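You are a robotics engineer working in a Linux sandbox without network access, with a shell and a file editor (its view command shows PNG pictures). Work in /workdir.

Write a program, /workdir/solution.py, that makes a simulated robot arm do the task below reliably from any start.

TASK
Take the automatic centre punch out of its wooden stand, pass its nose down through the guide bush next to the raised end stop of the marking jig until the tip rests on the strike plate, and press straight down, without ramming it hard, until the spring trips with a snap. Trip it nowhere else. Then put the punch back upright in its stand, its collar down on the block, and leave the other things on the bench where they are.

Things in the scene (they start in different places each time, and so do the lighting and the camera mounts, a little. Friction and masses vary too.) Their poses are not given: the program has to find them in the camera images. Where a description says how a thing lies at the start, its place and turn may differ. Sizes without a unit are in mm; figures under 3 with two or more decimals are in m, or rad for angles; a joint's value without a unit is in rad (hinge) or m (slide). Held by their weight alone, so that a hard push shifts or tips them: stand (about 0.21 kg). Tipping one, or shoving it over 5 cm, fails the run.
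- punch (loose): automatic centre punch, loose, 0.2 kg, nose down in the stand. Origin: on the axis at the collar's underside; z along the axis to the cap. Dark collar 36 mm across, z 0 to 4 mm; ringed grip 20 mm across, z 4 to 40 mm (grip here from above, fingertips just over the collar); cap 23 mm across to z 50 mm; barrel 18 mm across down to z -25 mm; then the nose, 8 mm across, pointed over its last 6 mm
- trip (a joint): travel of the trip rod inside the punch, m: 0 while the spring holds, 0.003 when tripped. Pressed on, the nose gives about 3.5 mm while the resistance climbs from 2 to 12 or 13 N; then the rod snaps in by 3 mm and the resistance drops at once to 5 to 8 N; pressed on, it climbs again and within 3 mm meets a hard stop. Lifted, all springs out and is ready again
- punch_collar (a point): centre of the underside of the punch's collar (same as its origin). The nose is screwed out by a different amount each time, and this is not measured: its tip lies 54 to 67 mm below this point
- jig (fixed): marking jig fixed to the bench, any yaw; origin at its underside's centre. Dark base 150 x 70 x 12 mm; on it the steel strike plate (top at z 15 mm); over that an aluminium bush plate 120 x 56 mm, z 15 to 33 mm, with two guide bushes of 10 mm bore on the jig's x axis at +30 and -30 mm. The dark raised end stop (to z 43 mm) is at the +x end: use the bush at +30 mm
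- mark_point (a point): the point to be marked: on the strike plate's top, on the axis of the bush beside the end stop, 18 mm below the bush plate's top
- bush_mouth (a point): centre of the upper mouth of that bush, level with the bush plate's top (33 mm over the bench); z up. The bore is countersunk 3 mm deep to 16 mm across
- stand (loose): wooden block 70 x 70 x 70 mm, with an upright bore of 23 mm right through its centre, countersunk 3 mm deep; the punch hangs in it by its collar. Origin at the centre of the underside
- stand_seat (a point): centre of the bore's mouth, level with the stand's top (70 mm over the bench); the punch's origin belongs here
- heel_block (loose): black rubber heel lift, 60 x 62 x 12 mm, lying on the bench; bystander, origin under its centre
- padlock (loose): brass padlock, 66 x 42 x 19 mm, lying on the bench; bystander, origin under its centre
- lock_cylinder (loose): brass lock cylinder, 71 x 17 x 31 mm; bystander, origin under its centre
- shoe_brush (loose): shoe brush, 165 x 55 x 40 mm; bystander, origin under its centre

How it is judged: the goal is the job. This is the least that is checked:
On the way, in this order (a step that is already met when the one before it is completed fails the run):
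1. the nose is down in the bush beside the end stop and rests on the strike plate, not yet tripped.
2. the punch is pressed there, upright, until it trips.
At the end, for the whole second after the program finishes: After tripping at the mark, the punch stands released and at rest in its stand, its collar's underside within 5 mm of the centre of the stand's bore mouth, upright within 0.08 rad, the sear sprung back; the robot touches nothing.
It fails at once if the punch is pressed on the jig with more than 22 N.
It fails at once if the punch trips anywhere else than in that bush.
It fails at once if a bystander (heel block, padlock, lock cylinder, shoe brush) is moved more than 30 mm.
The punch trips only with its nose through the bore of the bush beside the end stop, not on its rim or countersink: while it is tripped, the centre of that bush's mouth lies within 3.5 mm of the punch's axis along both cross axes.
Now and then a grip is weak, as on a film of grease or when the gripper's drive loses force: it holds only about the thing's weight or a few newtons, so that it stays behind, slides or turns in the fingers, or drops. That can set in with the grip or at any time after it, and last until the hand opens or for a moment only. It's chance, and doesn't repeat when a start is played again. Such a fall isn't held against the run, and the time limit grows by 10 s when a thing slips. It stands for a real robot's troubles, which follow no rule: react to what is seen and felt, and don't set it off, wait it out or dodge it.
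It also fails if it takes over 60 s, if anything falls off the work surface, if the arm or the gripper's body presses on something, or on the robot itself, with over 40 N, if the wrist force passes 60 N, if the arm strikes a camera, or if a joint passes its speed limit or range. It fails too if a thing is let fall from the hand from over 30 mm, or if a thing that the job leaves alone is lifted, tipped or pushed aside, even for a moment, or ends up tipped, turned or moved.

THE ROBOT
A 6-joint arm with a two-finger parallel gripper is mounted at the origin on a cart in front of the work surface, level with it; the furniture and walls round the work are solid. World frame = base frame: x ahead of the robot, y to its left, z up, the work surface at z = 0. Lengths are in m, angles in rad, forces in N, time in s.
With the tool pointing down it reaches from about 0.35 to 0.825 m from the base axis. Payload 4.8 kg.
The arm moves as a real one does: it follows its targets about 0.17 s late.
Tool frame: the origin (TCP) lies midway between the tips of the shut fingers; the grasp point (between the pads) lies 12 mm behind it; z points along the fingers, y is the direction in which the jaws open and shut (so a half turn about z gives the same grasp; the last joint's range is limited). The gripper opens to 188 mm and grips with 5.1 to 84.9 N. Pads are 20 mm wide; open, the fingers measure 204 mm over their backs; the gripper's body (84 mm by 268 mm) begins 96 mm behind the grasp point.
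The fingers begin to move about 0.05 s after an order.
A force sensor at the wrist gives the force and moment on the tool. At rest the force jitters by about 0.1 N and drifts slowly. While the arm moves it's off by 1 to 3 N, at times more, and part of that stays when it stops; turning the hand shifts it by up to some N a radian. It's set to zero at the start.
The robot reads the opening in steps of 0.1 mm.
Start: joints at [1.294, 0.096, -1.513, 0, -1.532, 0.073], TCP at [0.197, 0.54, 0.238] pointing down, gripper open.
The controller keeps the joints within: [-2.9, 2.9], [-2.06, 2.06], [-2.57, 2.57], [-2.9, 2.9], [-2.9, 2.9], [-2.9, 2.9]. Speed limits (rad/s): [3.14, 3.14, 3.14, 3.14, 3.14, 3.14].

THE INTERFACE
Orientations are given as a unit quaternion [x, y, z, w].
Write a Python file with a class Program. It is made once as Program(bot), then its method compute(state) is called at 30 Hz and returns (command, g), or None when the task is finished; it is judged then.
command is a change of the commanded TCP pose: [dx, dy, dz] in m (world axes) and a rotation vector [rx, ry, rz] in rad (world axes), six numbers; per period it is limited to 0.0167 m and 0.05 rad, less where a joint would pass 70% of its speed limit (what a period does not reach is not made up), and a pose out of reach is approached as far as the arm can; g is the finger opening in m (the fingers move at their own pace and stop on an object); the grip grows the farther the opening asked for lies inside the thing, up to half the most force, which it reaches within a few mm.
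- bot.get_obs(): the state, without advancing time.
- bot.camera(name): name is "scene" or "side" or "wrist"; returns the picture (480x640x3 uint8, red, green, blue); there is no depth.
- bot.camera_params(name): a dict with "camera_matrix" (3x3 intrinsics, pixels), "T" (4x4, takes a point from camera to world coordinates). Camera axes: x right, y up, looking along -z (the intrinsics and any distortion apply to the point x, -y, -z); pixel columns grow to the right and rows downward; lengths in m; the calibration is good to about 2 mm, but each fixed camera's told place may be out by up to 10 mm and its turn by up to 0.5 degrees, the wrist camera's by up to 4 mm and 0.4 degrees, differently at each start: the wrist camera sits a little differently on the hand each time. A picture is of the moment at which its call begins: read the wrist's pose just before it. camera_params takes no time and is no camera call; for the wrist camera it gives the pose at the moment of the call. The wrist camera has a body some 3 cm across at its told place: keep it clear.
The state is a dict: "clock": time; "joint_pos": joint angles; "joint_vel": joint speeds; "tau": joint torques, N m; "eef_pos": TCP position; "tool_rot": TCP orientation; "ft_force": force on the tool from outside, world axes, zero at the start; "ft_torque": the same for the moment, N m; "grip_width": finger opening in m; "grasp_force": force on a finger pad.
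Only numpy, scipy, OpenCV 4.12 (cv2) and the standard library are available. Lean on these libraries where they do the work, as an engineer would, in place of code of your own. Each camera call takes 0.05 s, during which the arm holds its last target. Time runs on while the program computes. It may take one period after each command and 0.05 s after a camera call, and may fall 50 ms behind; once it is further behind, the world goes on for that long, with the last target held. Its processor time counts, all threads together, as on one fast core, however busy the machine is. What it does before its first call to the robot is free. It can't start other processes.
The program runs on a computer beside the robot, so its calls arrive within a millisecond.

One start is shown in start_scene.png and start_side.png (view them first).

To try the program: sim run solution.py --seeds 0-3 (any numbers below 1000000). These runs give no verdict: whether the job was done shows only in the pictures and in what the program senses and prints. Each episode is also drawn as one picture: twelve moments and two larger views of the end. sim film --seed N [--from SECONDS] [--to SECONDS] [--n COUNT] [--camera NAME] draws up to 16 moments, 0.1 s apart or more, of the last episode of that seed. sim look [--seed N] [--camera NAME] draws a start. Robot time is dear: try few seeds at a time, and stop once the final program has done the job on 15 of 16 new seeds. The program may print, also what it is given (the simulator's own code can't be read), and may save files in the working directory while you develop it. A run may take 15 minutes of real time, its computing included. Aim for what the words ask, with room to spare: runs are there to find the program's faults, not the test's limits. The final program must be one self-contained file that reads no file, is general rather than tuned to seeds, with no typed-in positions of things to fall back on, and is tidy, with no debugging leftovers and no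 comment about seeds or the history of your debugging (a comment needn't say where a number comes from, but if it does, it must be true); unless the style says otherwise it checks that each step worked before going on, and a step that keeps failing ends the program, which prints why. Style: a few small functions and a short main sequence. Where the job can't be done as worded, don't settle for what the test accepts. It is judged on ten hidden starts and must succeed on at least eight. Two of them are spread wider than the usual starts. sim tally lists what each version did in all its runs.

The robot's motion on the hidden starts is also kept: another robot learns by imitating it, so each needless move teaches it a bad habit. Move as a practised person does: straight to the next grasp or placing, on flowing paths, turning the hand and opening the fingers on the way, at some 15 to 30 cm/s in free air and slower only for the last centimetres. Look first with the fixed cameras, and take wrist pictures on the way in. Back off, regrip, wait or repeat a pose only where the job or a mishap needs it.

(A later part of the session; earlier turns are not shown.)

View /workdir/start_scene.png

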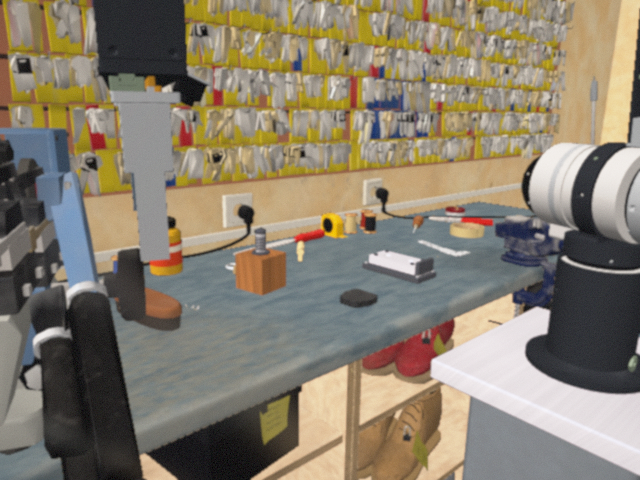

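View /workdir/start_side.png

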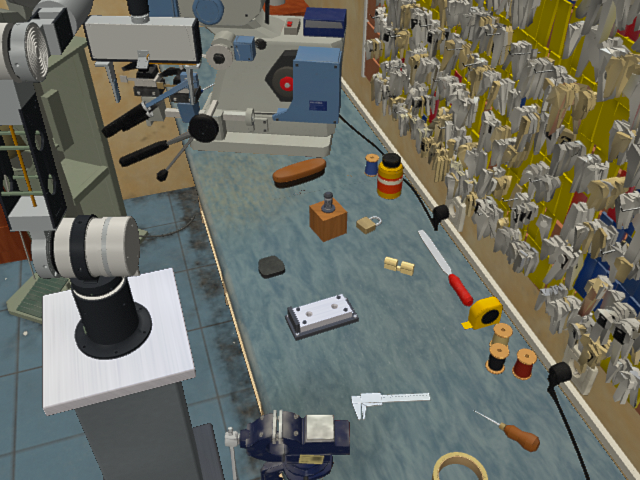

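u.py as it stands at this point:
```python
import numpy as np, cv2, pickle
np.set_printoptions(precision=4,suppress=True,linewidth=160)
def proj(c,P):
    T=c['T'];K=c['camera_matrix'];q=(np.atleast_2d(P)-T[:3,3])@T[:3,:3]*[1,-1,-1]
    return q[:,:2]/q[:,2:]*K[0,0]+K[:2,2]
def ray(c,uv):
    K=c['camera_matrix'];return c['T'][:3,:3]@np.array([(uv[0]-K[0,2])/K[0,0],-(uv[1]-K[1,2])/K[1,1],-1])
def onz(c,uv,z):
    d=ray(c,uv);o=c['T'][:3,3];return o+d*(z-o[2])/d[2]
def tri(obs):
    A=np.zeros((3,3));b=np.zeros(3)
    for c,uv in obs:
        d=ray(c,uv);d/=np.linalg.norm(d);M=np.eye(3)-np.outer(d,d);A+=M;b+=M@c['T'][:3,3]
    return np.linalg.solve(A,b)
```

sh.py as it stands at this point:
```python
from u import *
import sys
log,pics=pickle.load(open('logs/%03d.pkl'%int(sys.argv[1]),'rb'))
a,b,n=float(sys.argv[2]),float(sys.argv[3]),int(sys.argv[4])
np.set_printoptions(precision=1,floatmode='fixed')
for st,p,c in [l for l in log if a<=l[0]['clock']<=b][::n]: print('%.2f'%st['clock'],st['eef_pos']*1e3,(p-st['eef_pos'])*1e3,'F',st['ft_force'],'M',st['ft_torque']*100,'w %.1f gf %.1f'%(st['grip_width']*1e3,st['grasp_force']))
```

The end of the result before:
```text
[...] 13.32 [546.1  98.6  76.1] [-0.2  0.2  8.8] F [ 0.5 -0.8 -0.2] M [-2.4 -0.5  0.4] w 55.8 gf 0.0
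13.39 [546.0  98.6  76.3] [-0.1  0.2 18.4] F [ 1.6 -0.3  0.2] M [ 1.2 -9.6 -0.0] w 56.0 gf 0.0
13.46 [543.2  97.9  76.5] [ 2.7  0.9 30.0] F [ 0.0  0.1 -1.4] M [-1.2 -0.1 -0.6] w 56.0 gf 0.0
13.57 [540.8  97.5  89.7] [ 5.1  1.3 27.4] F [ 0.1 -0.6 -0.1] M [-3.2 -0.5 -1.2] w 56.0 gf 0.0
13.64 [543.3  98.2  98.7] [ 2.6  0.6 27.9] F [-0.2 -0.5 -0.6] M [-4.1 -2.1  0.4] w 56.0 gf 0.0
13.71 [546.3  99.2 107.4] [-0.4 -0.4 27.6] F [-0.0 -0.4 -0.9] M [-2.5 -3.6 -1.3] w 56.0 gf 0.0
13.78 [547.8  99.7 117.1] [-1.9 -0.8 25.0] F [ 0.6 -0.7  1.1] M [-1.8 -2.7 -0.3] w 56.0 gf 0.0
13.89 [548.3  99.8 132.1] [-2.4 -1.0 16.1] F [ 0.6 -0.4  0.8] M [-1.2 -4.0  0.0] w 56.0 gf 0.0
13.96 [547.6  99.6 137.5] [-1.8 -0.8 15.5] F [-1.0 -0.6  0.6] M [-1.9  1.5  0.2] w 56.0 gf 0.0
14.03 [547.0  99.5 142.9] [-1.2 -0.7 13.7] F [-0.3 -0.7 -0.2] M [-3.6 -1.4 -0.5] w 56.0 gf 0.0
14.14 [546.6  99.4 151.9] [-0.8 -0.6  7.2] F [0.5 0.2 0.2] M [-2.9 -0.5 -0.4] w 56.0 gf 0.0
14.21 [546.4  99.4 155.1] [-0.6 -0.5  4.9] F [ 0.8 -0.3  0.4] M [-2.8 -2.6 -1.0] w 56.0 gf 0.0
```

View /workdir/pics/film_5_1.png

```bash
cd /workdir; python3 sh.py 1 3.5 5.2 2;python3 sh.py 1 7.4 13 3; cat > wp.py <<'E'
from u import *
import sys
out=[]
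for k in sys.argv[1].split(','):
  log,pics=pickle.load(open('logs/%03d.pkl'%int(k),'rb'))
  for n,st,c,im in pics:
    if n=='wrist' and float(sys.argv[2])<=st['clock']<=float(sys.argv[3]):
        o=cv2.resize(im[170:410,230:450,::-1],None,fx=1.45,fy=1.45,interpolation=cv2.INTER_CUBIC);o=(255*(o/255.)**.7).astype('u1');cv2.putText(o,'%.2f'%st['clock'],(5,20),0,.7,(0,255,255),2);out.append(o)
out=out[:24]
while len(out)%6: out.append(out[0]*0)
cv2.imwrite('m.png',np.vstack([np.hstack(out[i:i+6]) for i in range(0,len(out),6)]))
E
python3 wp.py 0,1 4 8
```

View /workdir/m.png

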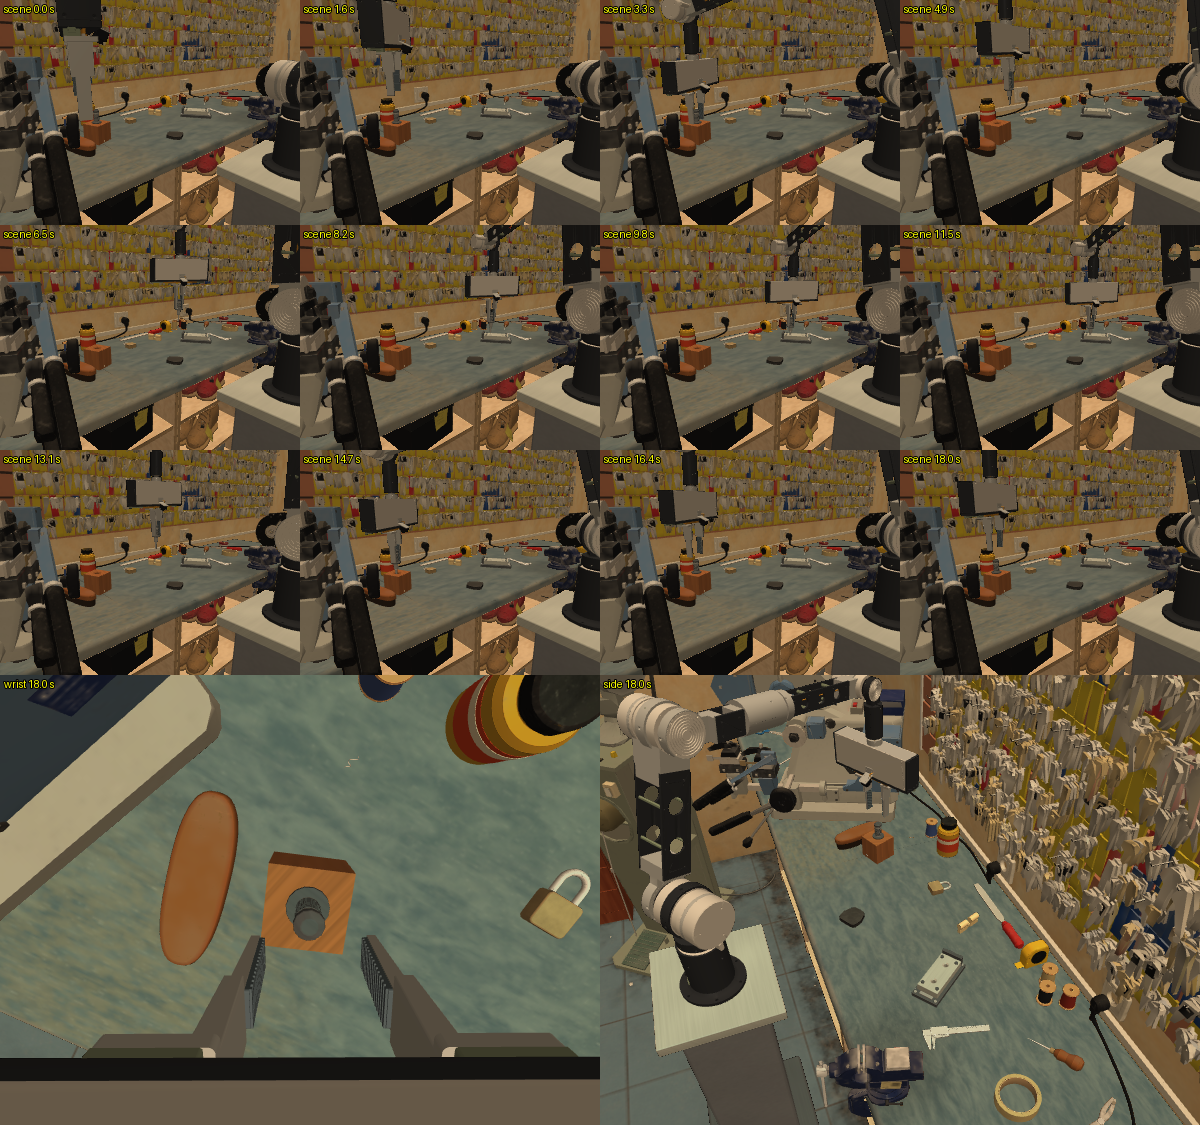

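```text
3.52 [552.8 333.8  74.7] [-0.7  1.0  0.8] F [-0.3  0.1  0.1] M [-0.4 -0.2  0.4] w 37.3 gf 0.0
3.59 [552.8 333.9  74.8] [-0.7  1.0  0.7] F [0.1 0.2 0.1] M [ 0.6 -0.3  1.0] w 22.0 gf 0.2
3.66 [552.8 333.8  74.8] [-0.7  1.0  0.7] F [-0.2  0.2  0.4] M [ 1.0 -2.4  1.1] w 20.1 gf 42.5
3.73 [552.8 333.9  74.7] [-0.7  1.0  0.8] F [-0.0  0.3  0.6] M [-0.2 -1.7  2.5] w 20.1 gf 42.4
3.79 [552.8 333.9  74.7] [-0.7  1.0  0.8] F [0.0 0.2 0.5] M [-2.5 -2.0  0.9] w 20.1 gf 42.4
3.91 [552.7 334.0  74.8] [-0.6  0.8  3.5] F [-0.1 -0.3  0.6] M [-12.5  -7.2   0.7] w 20.1 gf 42.4
4.03 [552.4 334.5  74.7] [-0.3  0.4  9.9] F [-0.2 -0.3  0.5] M [-12.3  -6.3   0.9] w 20.1 gf 42.4
4.09 [552.1 334.7  74.7] [-0.1  0.2 19.8] F [ 1.1  0.6 -0.3] M [  2.9 -19.9   1.0] w 20.1 gf 42.5
4.16 [549.7 333.6  74.9] [ 2.4  1.3 33.2] F [-0.3  0.5 -3.4] M [  0.4 -10.2   1.8] w 20.1 gf 42.8
4.28 [548.1 332.5  87.4] [ 4.0  2.3 37.7] F [ 0.5 -0.0 -2.8] M [-3.0  1.9  0.6] w 20.1 gf 42.8
4.34 [549.8 333.8  98.6] [ 2.2  1.1 46.3] F [-0.1 -0.2 -2.1] M [1.7 0.8 0.1] w 20.1 gf 42.8
4.41 [551.7 335.1 110.6] [ 0.4 -2.2 54.3] F [ 0.2  1.0 -3.3] M [  6.7 -10.3  -0.5] w 20.1 gf 42.8
4.47 [552.4 335.6 127.0] [ -0.3 -13.3  54.6] F [ 0.0  0.2 -3.0] M [-0.9 -1.8 -0.5] w 20.1 gf 42.8
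4.59 [553.0 335.7 157.7] [ -0.9 -32.1  30.5] F [ 0.2 -0.5  1.3] M [ 1.5 -1.7 -0.3] w 20.1 gf 42.9
4.66 [551.1 333.8 169.3] [  1.0 -50.3  18.7] F [ 1.8  0.6 -2.2] M [10.5 -9.6 -1.2] w 20.1 gf 42.8
4.72 [549.8 325.3 179.5] [  2.3 -61.9   7.8] F [-2.0  3.7 -0.9] M [40.8 31.3  1.7] w 20.1 gf 42.7
4.84 [553.7 293.9 189.2] [ -1.6 -50.6  -2.6] F [ 0.5  0.4 -1.9] M [-4.5 -0.3 -0.7] w 20.1 gf 42.4
4.91 [553.4 275.4 189.7] [ -1.3 -52.2  -3.9] F [-0.5 -0.5 -2.3] M [-4.6  1.8  0.6] w 20.1 gf 42.4
4.97 [553.1 258.7 188.9] [ -1.0 -55.7  -3.8] F [-1.0  0.3 -1.8] M [9.6 5.1 0.4] w 20.1 gf 42.5
5.04 [552.8 242.8 188.3] [ -0.7 -59.9  -4.1] F [-1.3  0.8 -2.3] M [5.3 1.4 0.5] w 20.1 gf 42.4
5.16 [552.4 214.0 187.4] [ -0.3 -51.2  -3.9] F [-0.8 -1.5 -1.7] M [-3.4  2.0  1.3] w 20.1 gf 42.4
7.42 [ 550.2 -188.2  115.6] [-0.5 -0.1 -6.5] F [-0.9  0.1 -3.4] M [-1.7  1.7  0.6] w 20.1 gf 42.5
7.57 [ 549.5 -188.4  109.1] [ 0.2  0.1 -1.1] F [-1.1  0.1 -3.0] M [-2.4 -0.3 -1.4] w 20.1 gf 42.5
7.67 [ 549.3 -188.5  107.2] [ 0.3  0.2 -0.7] F [-0.5 -0.4 -2.5] M [-1.7 -1.3 -0.3] w 20.1 gf 42.5
7.77 [ 549.4 -188.3  105.7] [ 0.3 -0.0 -0.7] F [-0.3  0.1 -1.9] M [ 0.1 -0.5 -0.4] w 20.1 gf 42.5
7.87 [ 549.4 -188.3  104.4] [ 0.3 -0.0 -0.9] F [-0.6  0.3 -2.4] M [-3.4 -0.5 -0.1] w 20.1 gf 42.5
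7.97 [ 549.4 -188.3  103.3] [ 0.2 -0.0 -1.3] F [-0.1  0.1 -2.2] M [-2.3 -0.6  0.5] w 20.1 gf 42.5
8.07 [ 549.5 -188.3  102.2] [ 0.2  0.0 -1.7] F [-0.7  0.5 -2.2] M [-2.7  0.3 -0.4] w 20.1 gf 42.5
8.17 [ 549.5 -188.3  101.0] [ 0.1  0.0 -2.0] F [-0.3  0.1 -2.2] M [-2.0  0.0 -1.1] w 20.1 gf 42.5
8.27 [ 549.6 -188.3   99.7] [ 0.1  0.0 -2.2] F [-0.8  0.3 -2.4] M [-3.5 -0.2 -0.8] w 20.1 gf 42.5
8.37 [ 549.6 -188.4   98.3] [ 0.1  0.0 -2.3] F [-0.8  0.1 -2.0] M [-1.8 -1.1 -1.4] w 20.1 gf 42.5
8.47 [ 549.6 -188.3   96.9] [ 0.0  0.0 -2.4] F [-0.6  0.2 -2.5] M [-2.0 -0.9 -0.8] w 20.1 gf 42.5
8.57 [ 549.7 -188.3   95.4] [ 0.0  0.0 -2.4] F [-0.7  0.3 -2.5] M [-3.0 -0.3  0.1] w 20.1 gf 42.5
8.67 [ 549.7 -188.3   93.9] [ 0.0  0.0 -2.4] F [-0.9  0.4 -2.4] M [-0.7 -0.8 -0.1] w 20.1 gf 42.5
8.77 [ 549.7 -188.4   92.4] [ 0.0  0.0 -2.4] F [-0.4  0.3 -2.4] M [-1.3 -0.3 -0.4] w 20.1 gf 42.5
8.87 [ 549.7 -188.4   91.0] [ 0.0  0.0 -2.5] F [-0.9  0.1 -2.2] M [-2.3 -0.6 -1.0] w 20.1 gf 42.5
8.97 [ 549.7 -188.3   89.5] [ 0.0  0.0 -2.5] F [-0.8  0.1 -2.5] M [-1.6 -0.9  0.1] w 20.1 gf 42.5
9.07 [ 549.7 -188.4   88.0] [ 0.0  0.1 -2.5] F [-0.5  0.3 -2.5] M [-1.8 -1.6 -0.7] w 20.1 gf 42.5
9.17 [ 549.7 -188.3   86.5] [-0.0  0.0 -2.5] F [-0.6 -0.0 -2.3] M [-1.5 -1.4 -0.6] w 20.1 gf 42.5
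9.27 [ 549.7 -188.3   85.0] [ 0.0  0.0 -2.5] F [-0.6  0.4 -2.5] M [-2.3 -0.8 -0.6] w 20.1 gf 42.4
9.37 [ 549.7 -188.1   83.4] [-0.0 -0.2 -2.4] F [-0.6  0.1 -2.3] M [-1.9 -0.3 -1.2] w 20.1 gf 42.5
9.47 [ 549.7 -188.1   81.9] [-0.0 -0.2 -2.4] F [-0.6  0.5 -2.5] M [-0.8 -1.6 -0.6] w 20.1 gf 42.5
9.57 [ 549.7 -188.1   80.4] [-0.0 -0.2 -2.4] F [-0.4  0.5 -2.1] M [-1.0 -0.9  0.2] w 20.1 gf 42.5
9.67 [ 549.7 -188.1   78.9] [-0.0 -0.2 -2.4] F [-0.2  0.3 -2.2] M [-0.6 -1.3  0.9] w 20.1 gf 42.5
9.77 [ 549.7 -188.1   77.4] [-0.0 -0.2 -2.4] F [-0.5  0.4 -1.8] M [-1.2 -2.4 -0.4] w 20.1 gf 42.5
9.87 [ 549.7 -188.1   75.9] [-0.0 -0.2 -2.4] F [-0.5  0.2 -2.3] M [-0.6 -0.4 -0.5] w 20.1 gf 42.5
9.97 [ 550.2 -188.3   75.2] [-0.5  0.0 -2.1] F [-0.8  0.2  0.7] M [0.3 3.8 0.1] w 20.1 gf 42.7
10.07 [ 550.2 -188.3   74.4] [-0.5  0.0 -1.7] F [-0.5  0.4  2.7] M [ 2.3  4.4 -1.1] w 20.1 gf 43.1
10.17 [ 550.2 -188.3   73.9] [-0.5  0.0 -1.6] F [-0.7  0.4  4.5] M [ 3.6  3.9 -0.5] w 20.1 gf 43.3
10.27 [ 550.1 -188.4   73.4] [-0.4  0.0 -1.5] F [-0.4  0.2  5.5] M [ 4.6  2.7 -0.3] w 20.1 gf 43.6
10.37 [ 550.1 -188.4   73.0] [-0.4  0.1 -1.5] F [-0.6  0.3  6.3] M [ 6.0  2.0 -1.7] w 20.1 gf 43.9
10.47 [ 550.1 -188.4   72.8] [-0.5  0.1 -1.7] F [-0.5  0.4  6.9] M [ 7.2  3.3 -0.6] w 20.1 gf 44.0
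10.57 [ 550.1 -188.4   72.6] [-0.5  0.1 -1.9] F [-0.5  0.6  7.4] M [7.3 1.1 0.6] w 20.1 gf 44.2
10.67 [ 550.1 -188.4   72.4] [-0.5  0.1 -2.1] F [-0.5  0.6  8.1] M [ 8.5  2.5 -0.7] w 20.1 gf 44.3
10.77 [ 550.1 -188.4   72.1] [-0.5  0.1 -2.2] F [-0.4  0.5  8.5] M [ 8.8  0.0 -1.8] w 20.1 gf 44.5
10.87 [ 550.1 -188.4   71.9] [-0.5  0.1 -2.4] F [-0.5  0.6  9.2] M [9.7 1.6 0.4] w 20.1 gf 44.7
10.97 [ 550.1 -188.4   71.7] [-0.4  0.1 -2.6] F [-0.3  0.7  9.9] M [9.8 2.2 0.5] w 20.1 gf 44.8
11.07 [ 550.1 -188.4   71.5] [-0.5  0.1 -2.8] F [-0.4  0.7 10.4] M [12.2  1.0 -0.5] w 20.1 gf 45.0
11.17 [ 550.1 -188.4   70.8] [-0.4  0.0 -2.3] F [-0.2  0.3  5.8] M [ 4.2 -4.4  0.6] w 20.1 gf 43.6
11.27 [ 550.1 -188.4   69.8] [-0.5  0.1 -1.4] F [-0.4  0.4  7.3] M [ 8.2  2.4 -0.5] w 20.1 gf 44.1
11.37 [ 550.1 -188.4   69.7] [-0.5  0.0 -0.3] F [-0.3  0.4  7.5] M [ 7.7  2.9 -0.3] w 20.1 gf 44.2
11.57 [ 550.1 -188.4   69.7] [-0.4  0.1  7.9] F [-0.4  0.3  7.3] M [ 8.3  2.2 -0.6] w 20.1 gf 44.2
11.67 [ 550.1 -188.3   69.7] [-0.4  0.0 24.1] F [-0.3  0.2  7.2] M [ 5.3 -5.5 -1.1] w 20.1 gf 44.1
11.82 [ 547.5 -187.2   80.1] [ 2.2 -1.1 38.0] F [ 1.3  0.4 -2.9] M [-11.3 -55.0  -0.3] w 20.1 gf 44.2
11.92 [ 546.5 -186.7   94.5] [ 3.2  1.0 53.3] F [-0.7  0.8 -4.1] M [-0.4  2.5 -0.3] w 20.1 gf 44.0
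12.02 [ 546.1 -186.6  116.9] [ 3.7 21.3 51.6] F [ 1.7 -0.8 -3.8] M [-2.6 -1.8 -0.7] w 20.1 gf 44.0
12.17 [ 549.8 -179.1  151.3] [ 0.2 43.7 20.7] F [ 0.9  1.4 -1.8] M [  5.2 -16.2  -0.4] w 20.1 gf 44.1
12.27 [ 550.0 -161.2  163.0] [ 0.2 56.0 10.2] F [-0.7  0.6 -3.5] M [-9.4  3.0 -0.1] w 20.1 gf 44.0
12.42 [ 554.0 -121.5  172.6] [-3.6 46.5  1.8] F [-1.3  0.0 -0.4] M [ 4.7  2.3 -0.8] w 20.1 gf 44.0
12.52 [554.0 -98.2 173.9] [-3.3 53.4  1.6] F [-1.2  1.8 -0.4] M [19.4 -3.3 -0.7] w 20.1 gf 44.0
12.67 [552.9 -60.1 175.7] [-2.0 45.5  0.9] F [-0.0 -3.1 -0.3] M [-45.6   4.2   0.6] w 20.1 gf 44.0
12.77 [553.0 -35.2 176.6] [-1.9 50.8  1.2] F [-1.3 -3.6 -1.0] M [-41.3  -1.6  -0.4] w 20.1 gf 44.0
12.87 [552.2 -15.0 177.6] [-1.0 60.8  1.4] F [ 0.6 -4.4 -2.9] M [-58.6   0.5   0.3] w 20.1 gf 44.0
```

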